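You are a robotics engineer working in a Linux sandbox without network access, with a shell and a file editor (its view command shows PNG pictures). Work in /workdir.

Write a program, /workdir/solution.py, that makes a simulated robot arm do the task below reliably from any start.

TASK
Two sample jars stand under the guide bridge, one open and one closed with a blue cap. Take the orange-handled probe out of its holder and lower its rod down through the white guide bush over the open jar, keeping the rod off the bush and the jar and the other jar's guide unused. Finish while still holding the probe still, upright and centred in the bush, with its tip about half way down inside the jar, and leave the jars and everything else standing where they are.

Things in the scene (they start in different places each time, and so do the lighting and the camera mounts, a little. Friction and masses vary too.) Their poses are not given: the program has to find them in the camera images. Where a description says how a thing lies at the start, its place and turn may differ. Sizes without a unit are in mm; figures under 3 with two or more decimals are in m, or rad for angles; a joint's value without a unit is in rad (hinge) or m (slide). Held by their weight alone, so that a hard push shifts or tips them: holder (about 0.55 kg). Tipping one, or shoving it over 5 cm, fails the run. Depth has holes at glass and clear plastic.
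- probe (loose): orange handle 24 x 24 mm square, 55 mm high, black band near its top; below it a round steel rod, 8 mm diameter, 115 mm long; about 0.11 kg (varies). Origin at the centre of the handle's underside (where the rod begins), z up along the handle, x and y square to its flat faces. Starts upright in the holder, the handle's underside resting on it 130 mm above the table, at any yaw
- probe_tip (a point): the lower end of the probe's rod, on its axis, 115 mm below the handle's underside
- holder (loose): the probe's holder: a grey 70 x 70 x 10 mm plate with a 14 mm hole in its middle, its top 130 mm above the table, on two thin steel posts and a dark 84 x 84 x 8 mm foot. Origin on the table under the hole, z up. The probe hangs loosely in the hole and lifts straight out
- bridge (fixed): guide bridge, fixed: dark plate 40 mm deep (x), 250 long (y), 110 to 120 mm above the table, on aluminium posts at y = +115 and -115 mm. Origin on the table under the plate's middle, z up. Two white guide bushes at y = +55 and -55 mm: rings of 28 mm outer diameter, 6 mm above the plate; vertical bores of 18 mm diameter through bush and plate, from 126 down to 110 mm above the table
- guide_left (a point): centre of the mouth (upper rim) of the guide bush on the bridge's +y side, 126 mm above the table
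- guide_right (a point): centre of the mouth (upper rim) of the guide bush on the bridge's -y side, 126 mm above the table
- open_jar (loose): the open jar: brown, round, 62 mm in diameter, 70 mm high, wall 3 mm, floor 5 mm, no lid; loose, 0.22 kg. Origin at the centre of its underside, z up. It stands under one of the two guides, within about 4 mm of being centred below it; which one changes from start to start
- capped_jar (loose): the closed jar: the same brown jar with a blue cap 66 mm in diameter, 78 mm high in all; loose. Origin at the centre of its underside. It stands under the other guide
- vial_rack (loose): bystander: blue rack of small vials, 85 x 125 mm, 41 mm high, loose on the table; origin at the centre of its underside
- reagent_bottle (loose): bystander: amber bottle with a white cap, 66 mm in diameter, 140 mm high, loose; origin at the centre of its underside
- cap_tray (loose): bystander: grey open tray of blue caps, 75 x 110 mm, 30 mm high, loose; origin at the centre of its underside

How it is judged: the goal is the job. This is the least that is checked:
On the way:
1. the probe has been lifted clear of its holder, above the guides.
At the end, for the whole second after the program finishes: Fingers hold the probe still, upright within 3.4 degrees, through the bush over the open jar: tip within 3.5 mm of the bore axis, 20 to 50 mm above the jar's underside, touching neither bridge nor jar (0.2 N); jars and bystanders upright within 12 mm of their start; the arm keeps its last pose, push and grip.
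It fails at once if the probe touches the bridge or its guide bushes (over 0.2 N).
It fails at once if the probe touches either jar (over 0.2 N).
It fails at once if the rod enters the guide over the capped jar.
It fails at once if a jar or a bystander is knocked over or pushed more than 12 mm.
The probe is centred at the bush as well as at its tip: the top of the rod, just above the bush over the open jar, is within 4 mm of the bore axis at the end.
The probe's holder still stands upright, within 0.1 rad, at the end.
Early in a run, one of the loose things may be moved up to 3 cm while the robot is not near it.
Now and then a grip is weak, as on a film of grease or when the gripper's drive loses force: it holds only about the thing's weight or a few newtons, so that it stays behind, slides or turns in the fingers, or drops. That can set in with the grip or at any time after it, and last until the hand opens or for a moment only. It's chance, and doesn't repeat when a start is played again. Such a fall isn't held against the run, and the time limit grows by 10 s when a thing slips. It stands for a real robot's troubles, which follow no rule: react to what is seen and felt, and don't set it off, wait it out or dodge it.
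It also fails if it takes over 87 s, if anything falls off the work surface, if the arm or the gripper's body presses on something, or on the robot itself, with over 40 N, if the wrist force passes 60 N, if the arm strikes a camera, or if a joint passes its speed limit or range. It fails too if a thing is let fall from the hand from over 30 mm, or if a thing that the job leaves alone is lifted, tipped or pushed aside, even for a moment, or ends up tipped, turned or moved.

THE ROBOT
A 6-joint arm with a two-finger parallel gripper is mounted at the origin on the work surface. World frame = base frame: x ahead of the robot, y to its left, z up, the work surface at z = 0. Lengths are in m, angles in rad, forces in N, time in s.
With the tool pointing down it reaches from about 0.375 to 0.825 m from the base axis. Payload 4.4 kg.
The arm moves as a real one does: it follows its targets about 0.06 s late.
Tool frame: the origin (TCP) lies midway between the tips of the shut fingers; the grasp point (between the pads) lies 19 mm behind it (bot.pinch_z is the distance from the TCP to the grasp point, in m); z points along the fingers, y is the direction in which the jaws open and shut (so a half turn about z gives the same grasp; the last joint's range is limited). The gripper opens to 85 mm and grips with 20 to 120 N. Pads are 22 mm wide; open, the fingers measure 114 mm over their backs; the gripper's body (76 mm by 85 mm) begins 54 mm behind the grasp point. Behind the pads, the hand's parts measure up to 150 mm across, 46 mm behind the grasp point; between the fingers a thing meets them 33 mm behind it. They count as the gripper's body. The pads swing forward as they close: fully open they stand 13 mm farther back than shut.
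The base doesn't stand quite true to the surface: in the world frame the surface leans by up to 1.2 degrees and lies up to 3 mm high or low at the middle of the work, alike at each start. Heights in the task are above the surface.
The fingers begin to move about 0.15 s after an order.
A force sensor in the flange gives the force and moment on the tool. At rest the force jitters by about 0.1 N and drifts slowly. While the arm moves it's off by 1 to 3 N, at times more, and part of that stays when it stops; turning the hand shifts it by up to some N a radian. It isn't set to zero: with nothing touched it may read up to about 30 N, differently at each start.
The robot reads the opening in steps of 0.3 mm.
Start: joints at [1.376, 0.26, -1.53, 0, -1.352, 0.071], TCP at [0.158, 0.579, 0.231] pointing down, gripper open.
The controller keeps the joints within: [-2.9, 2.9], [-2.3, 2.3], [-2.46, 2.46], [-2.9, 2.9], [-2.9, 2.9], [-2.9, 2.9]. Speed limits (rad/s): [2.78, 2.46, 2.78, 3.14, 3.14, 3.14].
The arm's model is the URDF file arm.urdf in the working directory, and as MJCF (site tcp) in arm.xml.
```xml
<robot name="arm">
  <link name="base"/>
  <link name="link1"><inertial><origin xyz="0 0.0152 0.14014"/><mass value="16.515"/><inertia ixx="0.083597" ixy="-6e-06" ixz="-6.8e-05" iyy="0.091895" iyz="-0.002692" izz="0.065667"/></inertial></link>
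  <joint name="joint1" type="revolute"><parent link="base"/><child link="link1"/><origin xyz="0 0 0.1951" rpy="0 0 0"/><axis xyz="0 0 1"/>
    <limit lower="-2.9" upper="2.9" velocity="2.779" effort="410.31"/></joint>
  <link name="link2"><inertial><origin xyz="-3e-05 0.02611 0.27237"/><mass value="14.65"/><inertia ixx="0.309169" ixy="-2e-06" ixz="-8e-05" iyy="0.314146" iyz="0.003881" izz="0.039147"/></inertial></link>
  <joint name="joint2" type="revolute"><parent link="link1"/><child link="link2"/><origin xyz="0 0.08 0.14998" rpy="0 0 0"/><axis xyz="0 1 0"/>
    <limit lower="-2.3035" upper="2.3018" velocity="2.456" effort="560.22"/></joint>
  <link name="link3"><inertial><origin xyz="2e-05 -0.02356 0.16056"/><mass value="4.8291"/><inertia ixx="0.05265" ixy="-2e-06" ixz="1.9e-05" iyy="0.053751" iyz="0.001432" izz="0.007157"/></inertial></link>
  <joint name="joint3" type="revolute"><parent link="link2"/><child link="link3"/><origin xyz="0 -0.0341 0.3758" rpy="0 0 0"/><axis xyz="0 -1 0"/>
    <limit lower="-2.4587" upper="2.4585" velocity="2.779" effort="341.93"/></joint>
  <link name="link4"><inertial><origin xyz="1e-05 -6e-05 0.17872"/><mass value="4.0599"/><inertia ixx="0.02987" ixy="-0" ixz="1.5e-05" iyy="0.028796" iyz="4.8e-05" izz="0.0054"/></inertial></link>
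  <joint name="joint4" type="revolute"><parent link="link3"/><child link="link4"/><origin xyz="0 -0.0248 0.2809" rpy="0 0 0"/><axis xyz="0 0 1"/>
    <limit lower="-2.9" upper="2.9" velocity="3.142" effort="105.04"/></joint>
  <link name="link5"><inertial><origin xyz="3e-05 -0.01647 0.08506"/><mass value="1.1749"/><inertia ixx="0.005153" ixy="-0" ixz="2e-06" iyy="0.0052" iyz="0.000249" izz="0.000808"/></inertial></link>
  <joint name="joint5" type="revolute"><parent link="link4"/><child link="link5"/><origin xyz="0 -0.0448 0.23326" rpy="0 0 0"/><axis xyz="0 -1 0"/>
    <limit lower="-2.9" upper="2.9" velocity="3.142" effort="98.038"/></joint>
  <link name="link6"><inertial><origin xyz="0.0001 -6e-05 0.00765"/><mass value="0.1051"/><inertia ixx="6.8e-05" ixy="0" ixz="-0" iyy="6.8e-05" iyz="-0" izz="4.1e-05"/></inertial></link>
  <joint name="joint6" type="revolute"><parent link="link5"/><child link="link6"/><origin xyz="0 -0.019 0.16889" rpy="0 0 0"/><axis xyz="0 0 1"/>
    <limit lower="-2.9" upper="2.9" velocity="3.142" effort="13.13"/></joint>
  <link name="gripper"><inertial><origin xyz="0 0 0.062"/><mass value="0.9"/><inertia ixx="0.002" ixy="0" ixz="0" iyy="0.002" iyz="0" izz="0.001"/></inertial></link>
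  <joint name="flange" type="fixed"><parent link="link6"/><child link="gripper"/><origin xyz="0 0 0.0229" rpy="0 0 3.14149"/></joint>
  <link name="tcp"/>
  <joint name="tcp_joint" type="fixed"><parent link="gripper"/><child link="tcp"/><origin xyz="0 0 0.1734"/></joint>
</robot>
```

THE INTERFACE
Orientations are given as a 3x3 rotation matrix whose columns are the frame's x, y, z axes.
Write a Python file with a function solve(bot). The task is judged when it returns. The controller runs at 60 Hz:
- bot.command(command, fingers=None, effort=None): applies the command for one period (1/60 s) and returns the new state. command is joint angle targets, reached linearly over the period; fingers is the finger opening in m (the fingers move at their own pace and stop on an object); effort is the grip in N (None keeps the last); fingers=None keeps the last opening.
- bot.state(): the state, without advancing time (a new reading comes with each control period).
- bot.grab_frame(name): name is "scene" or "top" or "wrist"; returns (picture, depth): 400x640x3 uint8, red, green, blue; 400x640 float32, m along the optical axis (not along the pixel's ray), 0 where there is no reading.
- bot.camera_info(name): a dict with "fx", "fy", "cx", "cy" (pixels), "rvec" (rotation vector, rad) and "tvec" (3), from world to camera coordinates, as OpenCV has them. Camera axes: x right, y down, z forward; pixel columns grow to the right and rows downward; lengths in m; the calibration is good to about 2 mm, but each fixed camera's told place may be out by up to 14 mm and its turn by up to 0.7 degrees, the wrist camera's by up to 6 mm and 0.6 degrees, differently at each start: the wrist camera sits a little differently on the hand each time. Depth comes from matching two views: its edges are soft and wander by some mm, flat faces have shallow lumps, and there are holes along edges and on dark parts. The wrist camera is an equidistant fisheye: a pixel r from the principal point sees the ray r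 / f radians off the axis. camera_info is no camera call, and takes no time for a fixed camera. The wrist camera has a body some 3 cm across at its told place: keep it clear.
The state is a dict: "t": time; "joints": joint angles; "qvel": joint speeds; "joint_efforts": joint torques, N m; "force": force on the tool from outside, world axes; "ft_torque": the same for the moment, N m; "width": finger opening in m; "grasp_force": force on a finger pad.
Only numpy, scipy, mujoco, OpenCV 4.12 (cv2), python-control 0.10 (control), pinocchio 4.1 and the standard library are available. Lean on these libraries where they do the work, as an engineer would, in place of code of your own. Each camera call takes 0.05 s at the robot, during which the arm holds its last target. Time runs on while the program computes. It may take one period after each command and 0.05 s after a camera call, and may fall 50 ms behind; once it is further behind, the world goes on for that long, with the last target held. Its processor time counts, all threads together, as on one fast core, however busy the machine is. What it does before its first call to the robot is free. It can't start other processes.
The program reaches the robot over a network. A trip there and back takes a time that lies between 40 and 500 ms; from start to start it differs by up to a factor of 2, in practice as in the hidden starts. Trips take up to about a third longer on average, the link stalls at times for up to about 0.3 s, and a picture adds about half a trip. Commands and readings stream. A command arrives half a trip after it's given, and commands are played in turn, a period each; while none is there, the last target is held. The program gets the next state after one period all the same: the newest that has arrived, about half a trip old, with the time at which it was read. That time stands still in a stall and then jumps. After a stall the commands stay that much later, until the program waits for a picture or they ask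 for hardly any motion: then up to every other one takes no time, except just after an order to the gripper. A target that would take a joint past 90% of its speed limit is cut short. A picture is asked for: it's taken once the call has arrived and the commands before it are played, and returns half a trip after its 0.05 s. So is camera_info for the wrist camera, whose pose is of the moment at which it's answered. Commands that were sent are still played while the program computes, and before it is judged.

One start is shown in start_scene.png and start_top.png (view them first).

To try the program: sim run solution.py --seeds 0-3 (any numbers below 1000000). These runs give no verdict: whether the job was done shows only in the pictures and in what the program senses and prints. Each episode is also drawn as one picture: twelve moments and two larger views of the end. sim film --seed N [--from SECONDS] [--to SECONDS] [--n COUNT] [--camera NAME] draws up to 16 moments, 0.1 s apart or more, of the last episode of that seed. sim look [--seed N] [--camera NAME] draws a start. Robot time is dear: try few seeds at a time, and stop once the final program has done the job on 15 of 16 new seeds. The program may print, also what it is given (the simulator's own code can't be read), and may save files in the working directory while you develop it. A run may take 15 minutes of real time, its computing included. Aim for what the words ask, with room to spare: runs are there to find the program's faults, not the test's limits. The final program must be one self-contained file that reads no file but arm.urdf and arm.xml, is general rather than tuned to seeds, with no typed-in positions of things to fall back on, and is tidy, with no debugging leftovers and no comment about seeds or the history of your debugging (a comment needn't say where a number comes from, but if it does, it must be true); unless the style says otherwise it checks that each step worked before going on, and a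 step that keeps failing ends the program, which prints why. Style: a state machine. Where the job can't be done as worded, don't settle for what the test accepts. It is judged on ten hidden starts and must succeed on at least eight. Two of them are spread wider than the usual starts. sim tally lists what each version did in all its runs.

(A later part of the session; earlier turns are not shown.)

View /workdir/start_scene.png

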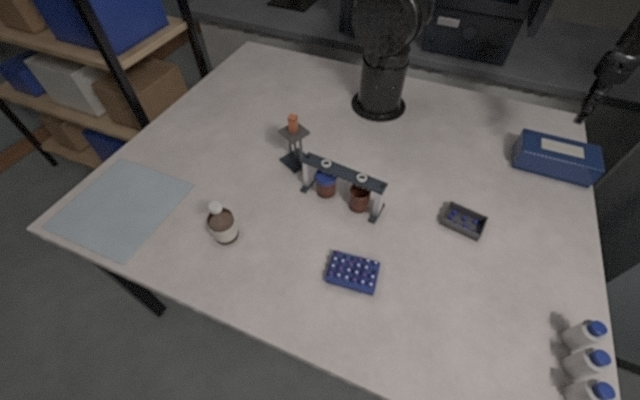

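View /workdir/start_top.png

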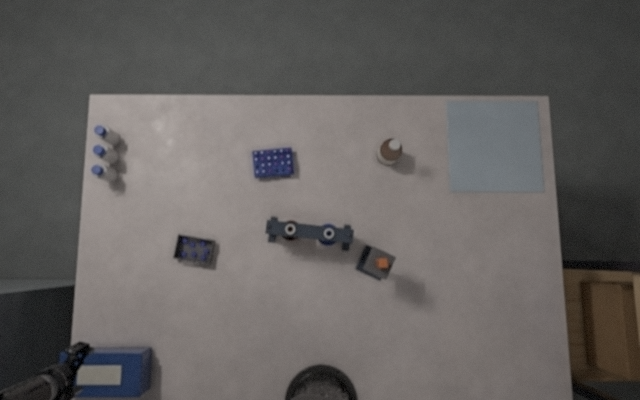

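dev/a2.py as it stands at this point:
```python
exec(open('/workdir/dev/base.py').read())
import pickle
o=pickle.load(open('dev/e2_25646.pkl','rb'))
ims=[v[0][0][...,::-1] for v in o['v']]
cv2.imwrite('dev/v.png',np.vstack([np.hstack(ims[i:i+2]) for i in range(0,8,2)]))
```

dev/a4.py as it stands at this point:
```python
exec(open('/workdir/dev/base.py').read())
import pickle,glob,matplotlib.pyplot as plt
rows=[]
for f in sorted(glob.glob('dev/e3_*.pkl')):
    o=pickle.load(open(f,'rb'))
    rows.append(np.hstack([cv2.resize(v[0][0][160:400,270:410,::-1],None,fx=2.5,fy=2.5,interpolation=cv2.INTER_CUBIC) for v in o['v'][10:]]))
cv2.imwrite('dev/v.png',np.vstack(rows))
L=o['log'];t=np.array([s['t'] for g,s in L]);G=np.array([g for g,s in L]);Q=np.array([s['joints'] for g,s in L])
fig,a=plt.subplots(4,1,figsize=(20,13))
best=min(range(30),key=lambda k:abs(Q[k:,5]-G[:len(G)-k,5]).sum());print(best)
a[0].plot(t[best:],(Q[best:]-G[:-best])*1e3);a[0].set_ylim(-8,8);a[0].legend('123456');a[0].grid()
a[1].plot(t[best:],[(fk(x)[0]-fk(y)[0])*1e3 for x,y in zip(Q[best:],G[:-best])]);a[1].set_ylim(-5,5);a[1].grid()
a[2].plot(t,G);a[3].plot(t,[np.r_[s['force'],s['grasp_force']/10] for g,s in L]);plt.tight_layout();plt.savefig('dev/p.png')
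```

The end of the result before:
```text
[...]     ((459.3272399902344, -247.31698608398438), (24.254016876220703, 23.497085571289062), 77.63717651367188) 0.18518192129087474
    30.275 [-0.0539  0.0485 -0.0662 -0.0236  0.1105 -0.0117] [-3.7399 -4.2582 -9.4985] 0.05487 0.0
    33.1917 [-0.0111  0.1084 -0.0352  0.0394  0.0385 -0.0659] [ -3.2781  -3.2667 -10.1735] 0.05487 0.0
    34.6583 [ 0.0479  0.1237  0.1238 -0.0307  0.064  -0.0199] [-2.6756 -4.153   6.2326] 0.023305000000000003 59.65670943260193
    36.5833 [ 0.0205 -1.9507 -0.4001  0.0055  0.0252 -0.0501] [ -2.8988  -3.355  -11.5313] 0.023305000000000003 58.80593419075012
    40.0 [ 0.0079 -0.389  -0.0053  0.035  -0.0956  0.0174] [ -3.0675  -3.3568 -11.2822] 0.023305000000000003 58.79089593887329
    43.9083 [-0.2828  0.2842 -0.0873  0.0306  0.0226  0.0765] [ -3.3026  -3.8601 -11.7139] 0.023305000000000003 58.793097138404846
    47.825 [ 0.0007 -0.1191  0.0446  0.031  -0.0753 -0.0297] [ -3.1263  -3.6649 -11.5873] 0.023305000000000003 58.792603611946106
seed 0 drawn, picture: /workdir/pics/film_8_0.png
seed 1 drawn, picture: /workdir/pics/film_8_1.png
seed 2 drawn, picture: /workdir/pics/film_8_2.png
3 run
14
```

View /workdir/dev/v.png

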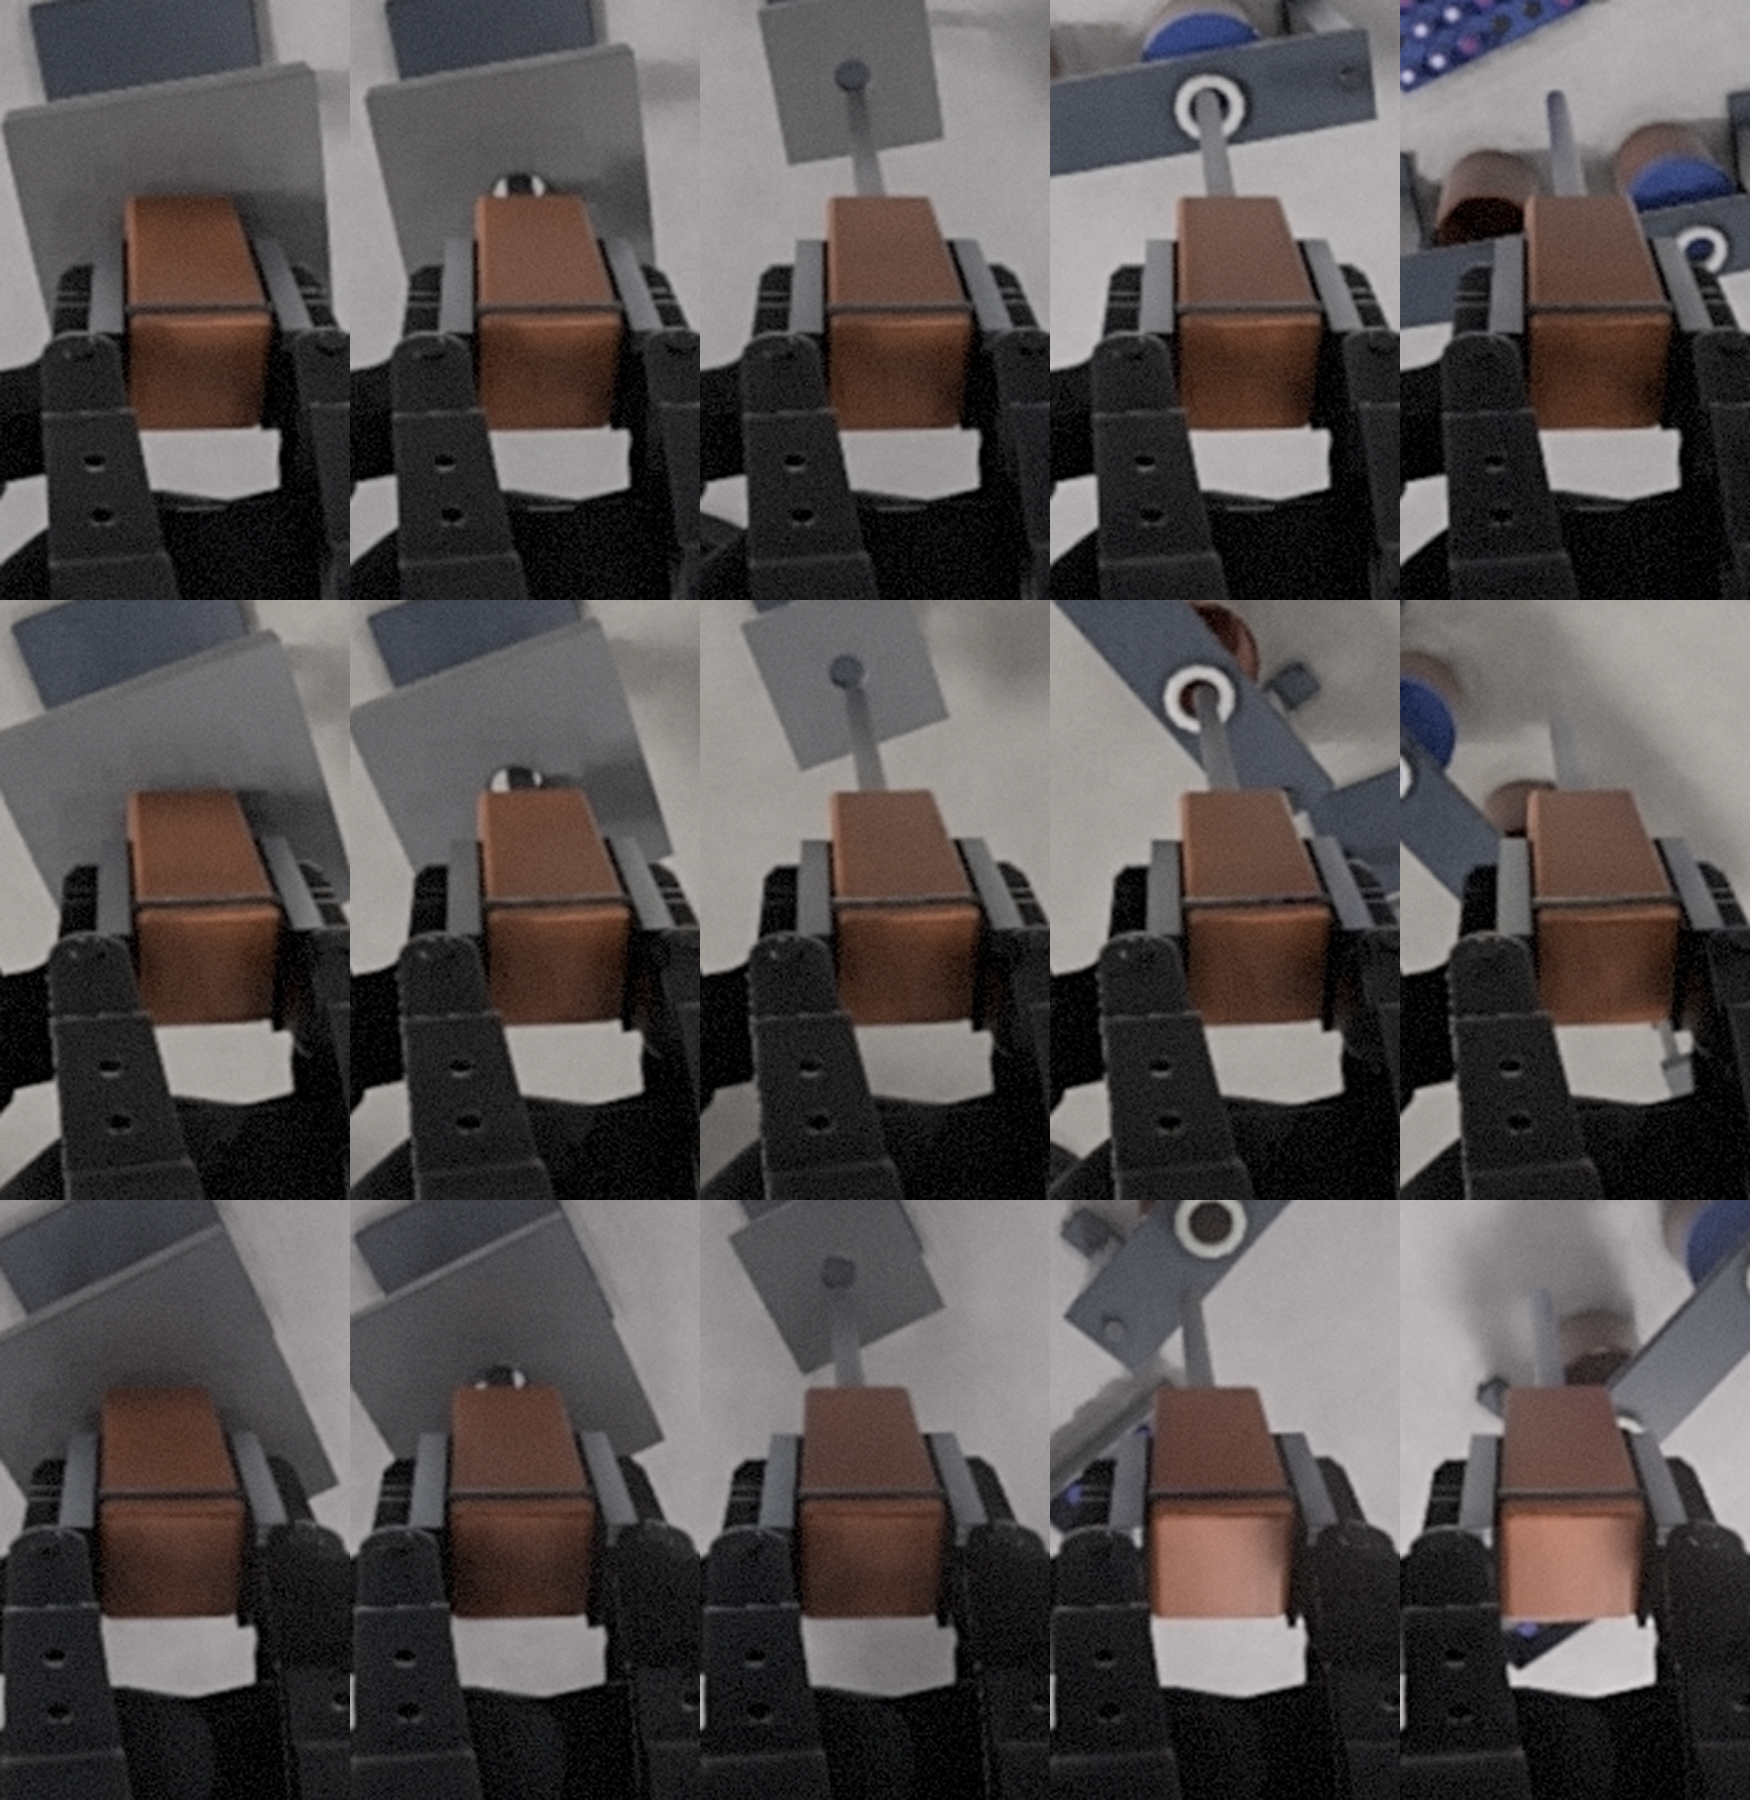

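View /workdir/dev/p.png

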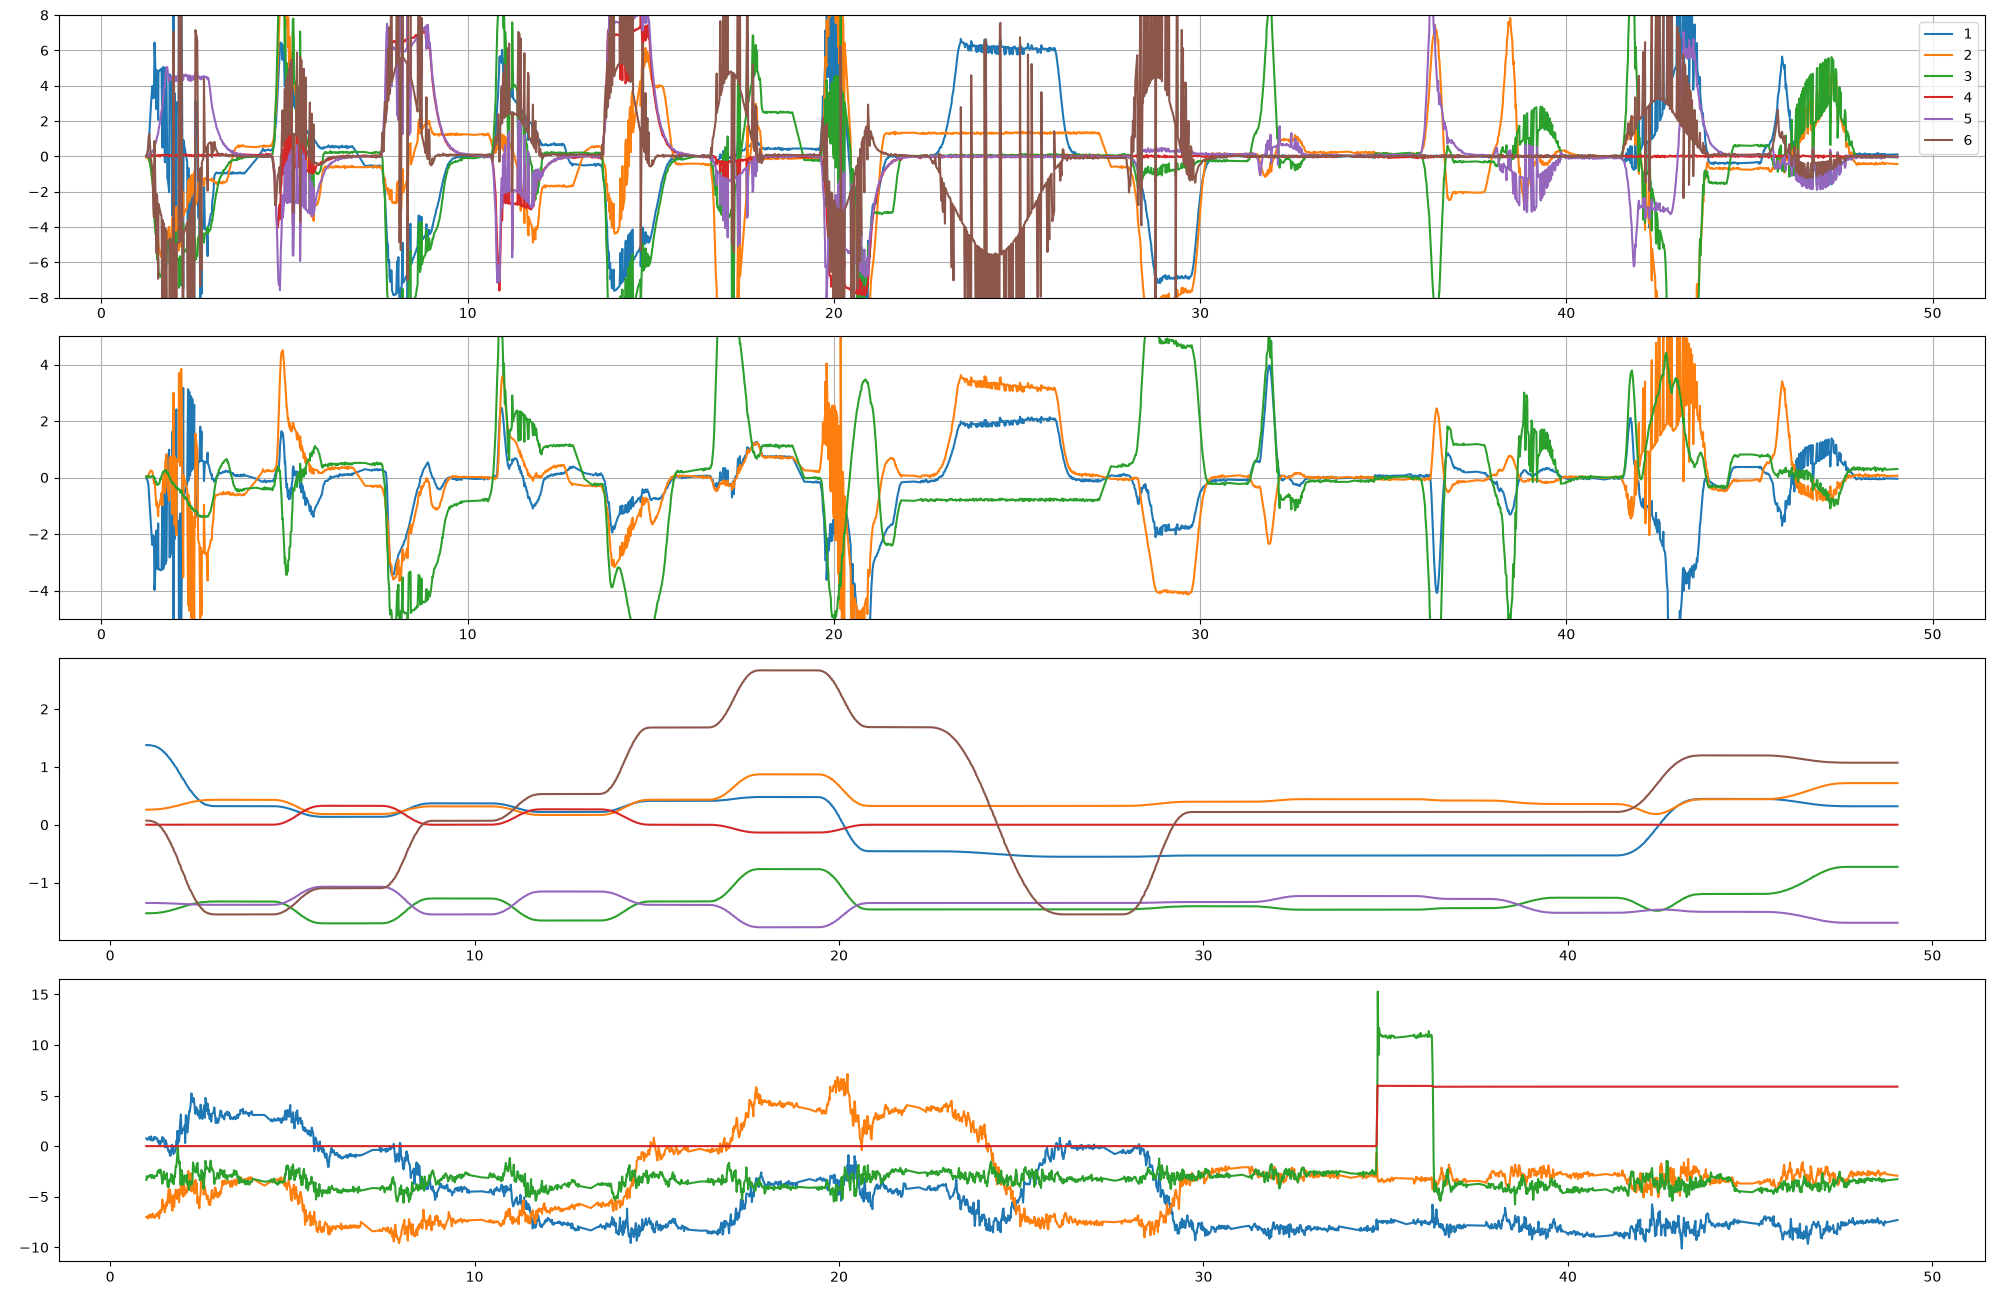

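```bash
cd /workdir; cat > dev/a5.py <<'E'
exec(open('/workdir/dev/base.py').read())
import pickle,glob,matplotlib.pyplot as plt
fig,a=plt.subplots(5,3,figsize=(20,13))
fig2,b=plt.subplots(3,4,figsize=(20,15))
for k,f in enumerate(sorted(glob.glob('dev/e3_*.pkl'))):
    o=pickle.load(open(f,'rb'))
    L=o['log'];t=np.array([s['t'] for g,s in L]);G=np.array([g for g,s in L]);Q=np.array([s['joints'] for g,s in L]);E=np.array([s['joint_efforts'] for g,s in L])
    best=min(range(30),key=lambda k:abs(Q[k:,5]-G[:len(G)-k,5]).sum())
    gr=[]
    for q in Q:
        D.qpos[:]=q;mujoco.mj_forward(M,D);gr.append(D.qfrc_bias.copy())
    E-=gr
    for j in range(5):
        a[j,k].plot(t,E[:,j]);x=a[j,k].twinx();x.plot(t[best:],(G[:-best]-Q[best:])[:,j]*1e3,'r',lw=.6);x.set_ylim(-16,16);a[j,k].set_xlim(20,48);a[j,k].grid()
    for i in (12,13,14):
        (im,dp),s,c,q=o['v'][i];p,R=pose(c);pt,Rt=fk(s['joints']);P=((rays(c,1)*dp[...,None])@R.T+p-pt)@Rt
        m=(dp>0)&(abs(P[...,1])<.012)&(abs(P[...,0])<.025)&(P[...,2]>-.05)&(P[...,2]<.16)
        b[k,0].plot(P[m][:,0]*1e3,-P[m][:,2]*1e3,'.',ms=2);b[k,1].plot(P[m][:,1]*1e3,-P[m][:,2]*1e3,'.',ms=2)
        if i>12:b[k,i-11].imshow(np.where(dp>0,dp,np.nan)[170:350,290:390],vmin=.1,vmax=.35,cmap='turbo')
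fig.tight_layout();fig.savefig('dev/p.png');fig2.tight_layout();fig2.savefig('dev/v.png')
E
python dev/a5.py
```

View /workdir/dev/v.png

View /workdir/dev/p.png

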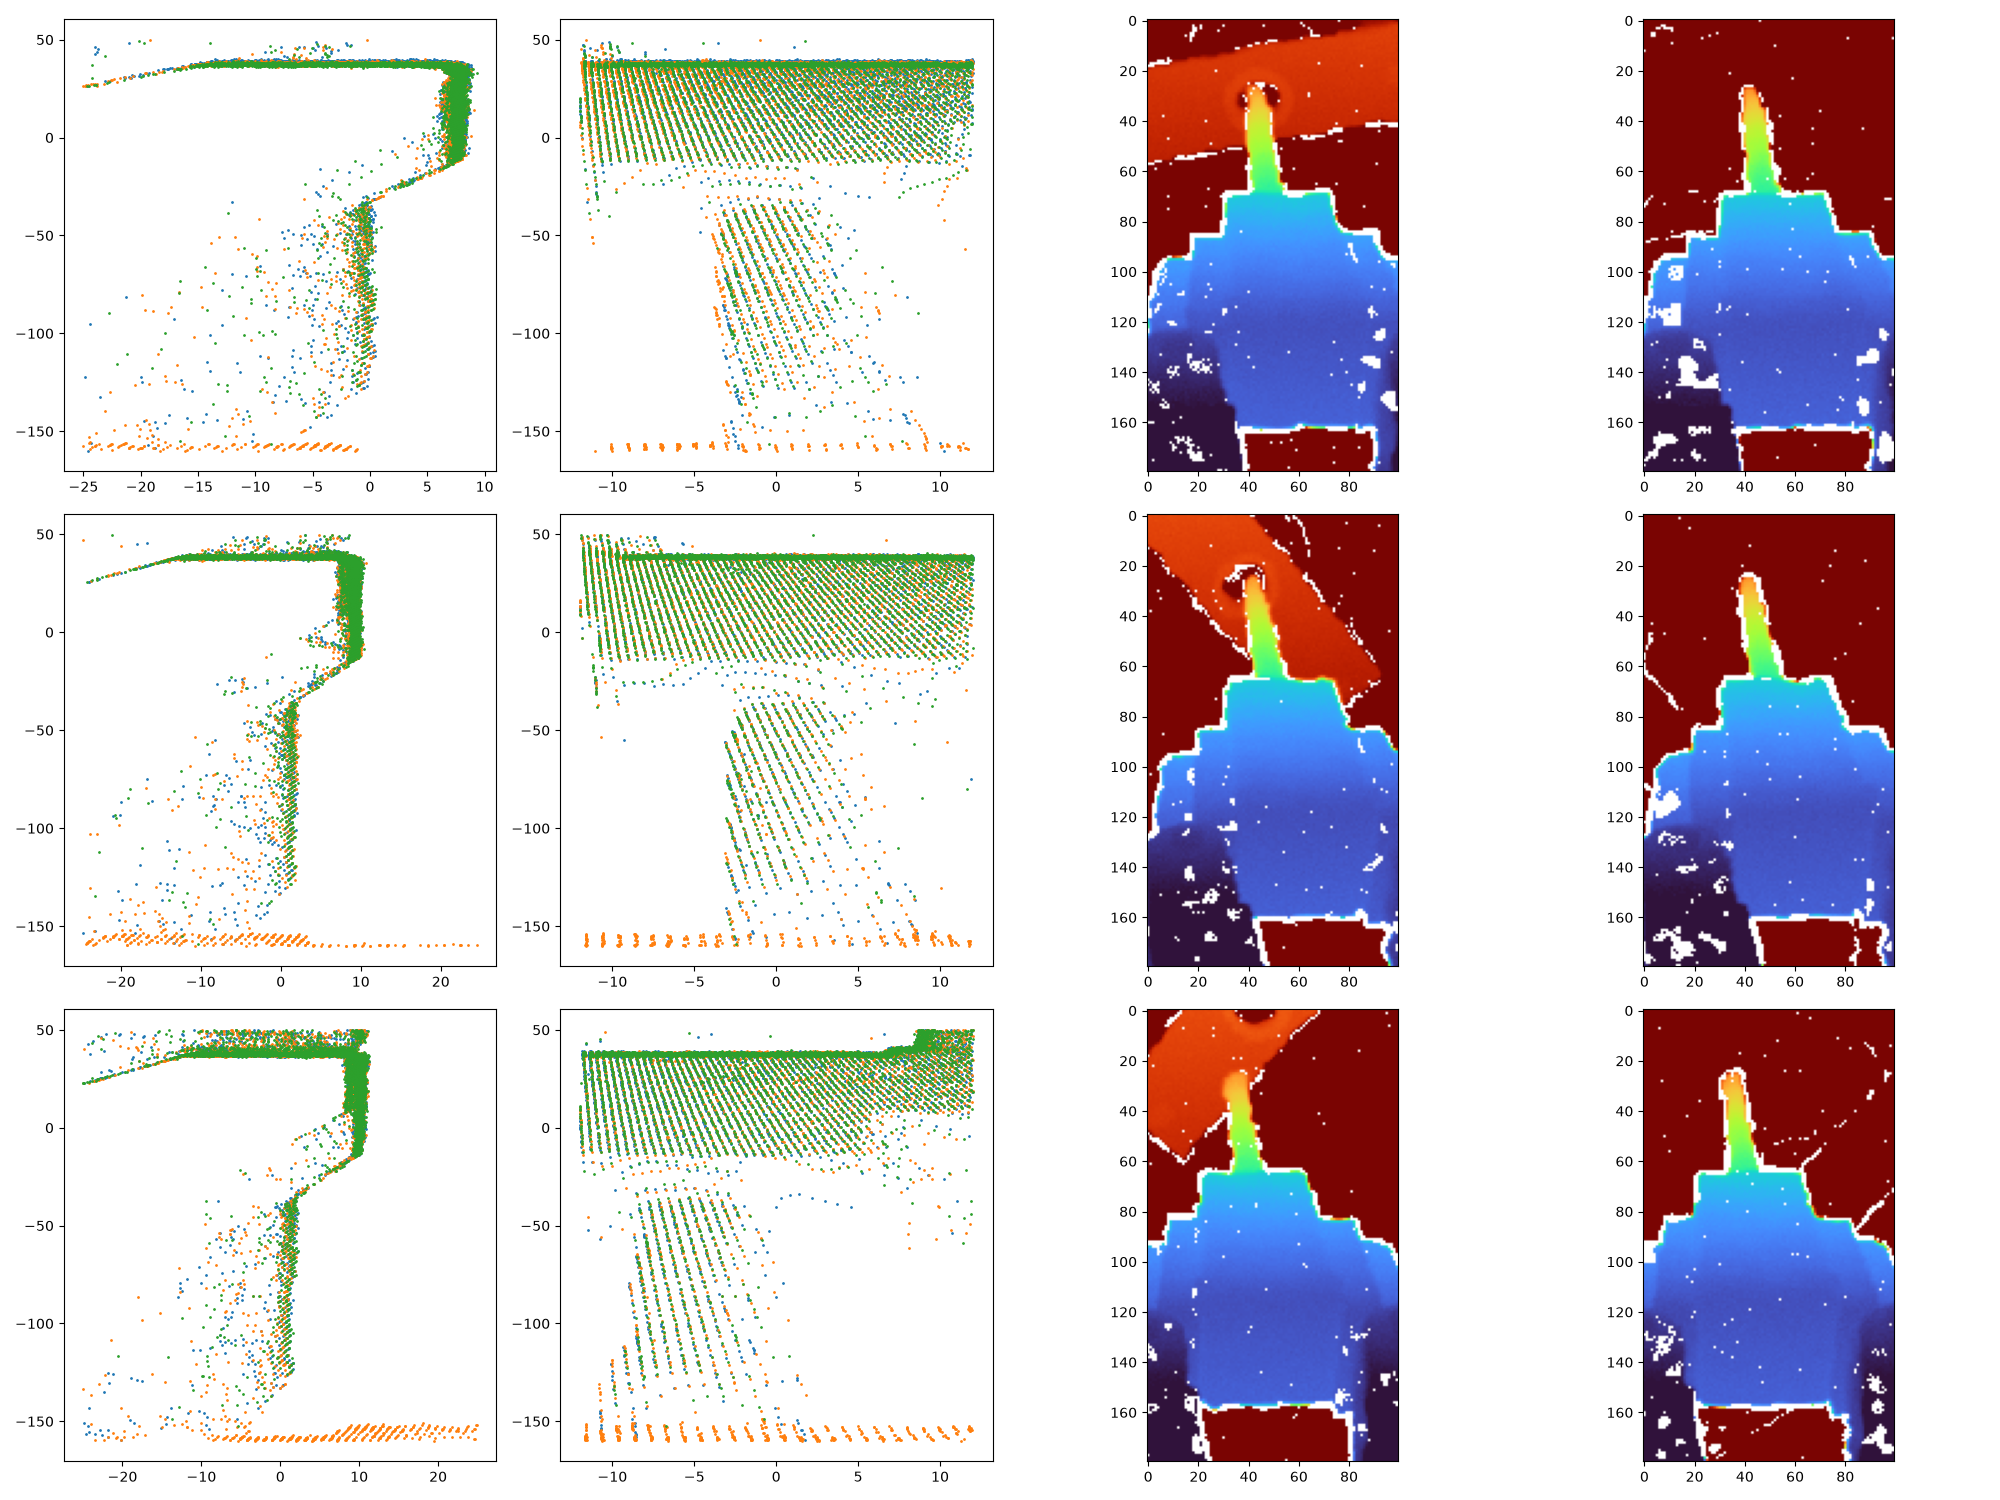

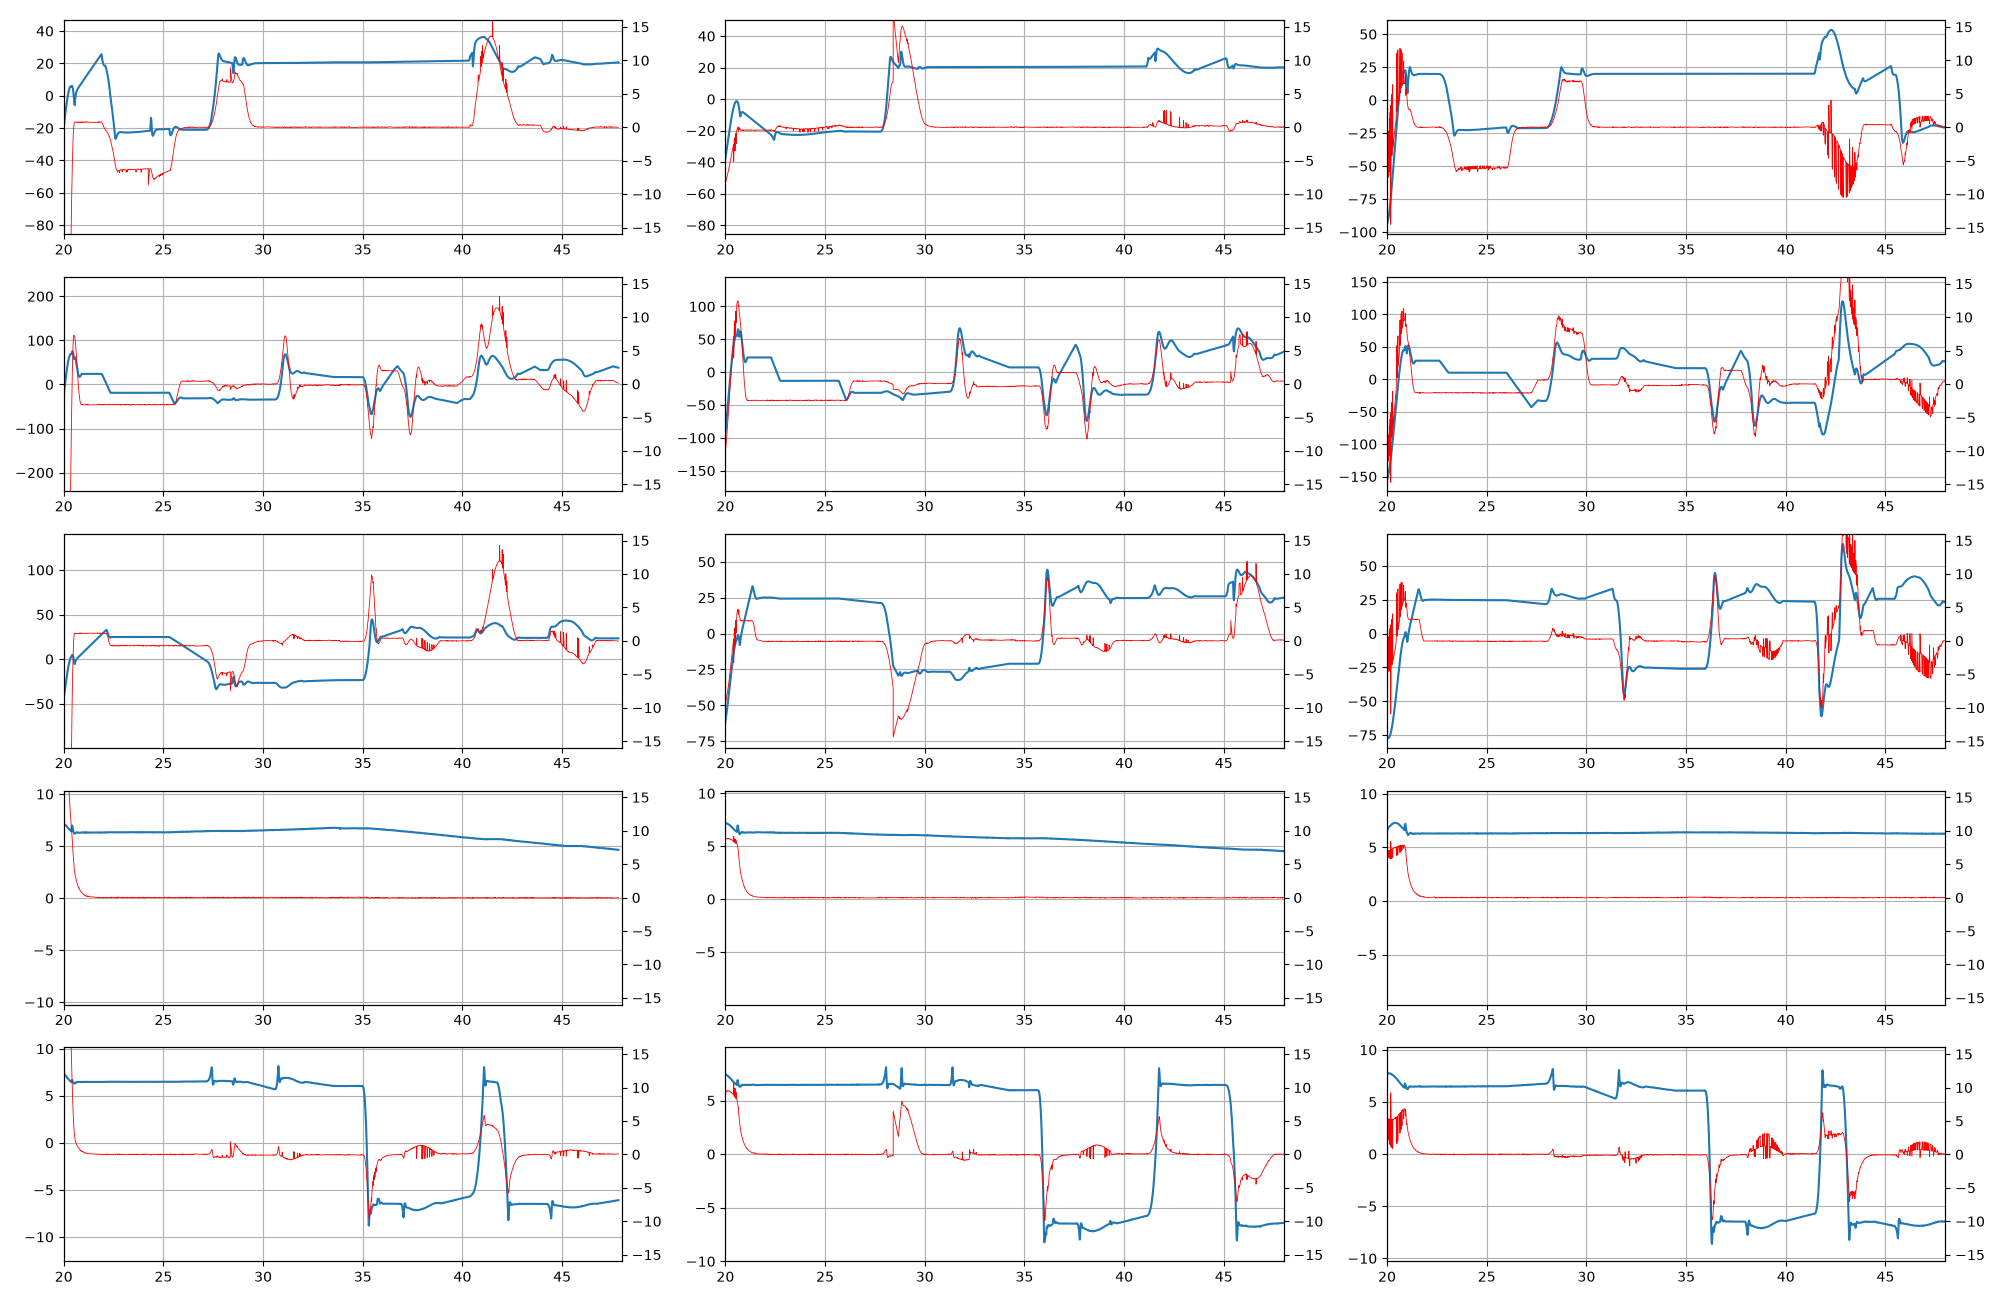

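```bash
cd /workdir; cat > dev/a6.py <<'E'
exec(open('/workdir/dev/base.py').read())
import pickle,glob
for k,f in enumerate(sorted(glob.glob('dev/e3_*.pkl'))):
    o=pickle.load(open(f,'rb'))
    L=o['log'];t=np.array([s['t'] for g,s in L]);G=np.array([g for g,s in L]);Q=np.array([s['joints'] for g,s in L]);E=np.array([s['joint_efforts'] for g,s in L]);V=np.array([s['qvel'] for g,s in L])
    gr=[]
    for q in Q:
        D.qpos[:]=q;mujoco.mj_forward(M,D);gr.append(D.qfrc_bias.copy())
    E-=gr
    for j in range(6):
        m=(abs(V[:,j])>.01)&(abs(V[:,j])<.05);F=np.median(abs(E[m,j]))
        lab,n=ndimage.label(abs(V[:,j])<.004);res=[]
        for i in range(1,n+1):
            ix=np.where(lab==i)[0][:-2][-25:]
            if len(ix)<20 or np.ptp(E[ix,j])<1.2*F or np.diff(t[ix]).max()>.04 or ix[0]<40:continue
            best=None
            for lag in np.arange(5,24,.5):
                tt=(t[ix]-t[ix[0]])*60+ix[0]
                g=np.interp(tt-lag,np.arange(len(t)),G[:,j]);e=g-Q[ix,j].mean();v=np.interp(tt-lag,np.arange(len(t)),np.gradient(G[:,j])*60)
                I=np.r_[0,np.cumsum((e[1:]+e[:-1])/2*np.diff(t[ix]))]
                A=np.c_[e+I/.2,np.ones(len(e))];w,r=np.linalg.lstsq(A,E[ix,j],rcond=None)[:2]
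                if best is None or r[0]<best[0]:best=(r[0],lag,w[0])
            res.append((best[1],int(best[2])))
        ki=[]
        for a in range(40,len(t)-30,15):
            s=slice(a,a+25)
            e=G[a,j]-Q[s,j].mean()
            if np.ptp(G[a-20:a+25],axis=0).max()<1e-9 and abs(V[s,j]).max()<.004 and abs(e)>3e-4: ki.append(int(np.polyfit(t[s],E[s,j],1)[0]/e))
        print(j+1,round(F,2),[(float(a),b) for a,b in res],ki)
    i=np.argmin(abs(t-21));e=(G-Q)[:,3];ix=np.where((abs(t-21)<1.5)&(e<.004)&(e>.0005))[0];print('Ti',-1/np.polyfit(t[ix],np.log(e[ix]),1)[0])
E
python dev/a6.py
```

```text
1 20.87 [(9.5, 5810), (5.0, 2787), (5.0, 2766)] [24072, 24722, 23948, 23987]
2 32.37 [(8.0, 6718), (8.0, 5861)] [31814, 31990, 32084, 31867, 18, 32165, 32109, 31836]
3 27.45 [(6.5, 2551)] [19861, 19665]
4 6.36 [] []
5 6.51 [(9.5, 877), (12.0, 1135), (10.5, 1027)] []
6 0.71 [] []
Ti 0.22050764844132326
1 20.76 [(9.5, 5019), (5.0, 2977)] [23237, 23303, 22967, 23556]
2 31.79 [(9.0, 6724), (9.5, 6113), (6.0, 4893)] [32113, 32219, -1982, 32463, 31533, 30538, 1948, 9, 30738]
3 26.96 [(8.0, 2676)] [19285, 19477, 3703]
4 6.29 [(10.0, 965)] []
5 6.48 [(10.0, 918), (10.5, 883), (10.0, 1052)] []
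6 0.71 [] []
Ti 0.21886637304771467
1 21.15 [(11.0, 5915), (5.0, 2297), (5.0, 2113), (12.5, 6508)] [23572, 23538, 23062, 23458, 23923]
2 34.83 [(5.0, 3381), (9.0, 4935)] [31895, 32005, 32115, 31853, 31675, 31344, 32051]
3 26.6 [(8.0, 2427)] [19478]
4 6.29 [(11.0, 1047)] []
5 6.51 [(11.5, 1046), (11.0, 805), (11.0, 1041), (6.0, 661)] []
6 0.7 [(12.5, 329)] []
Ti 2.588530471236239
```

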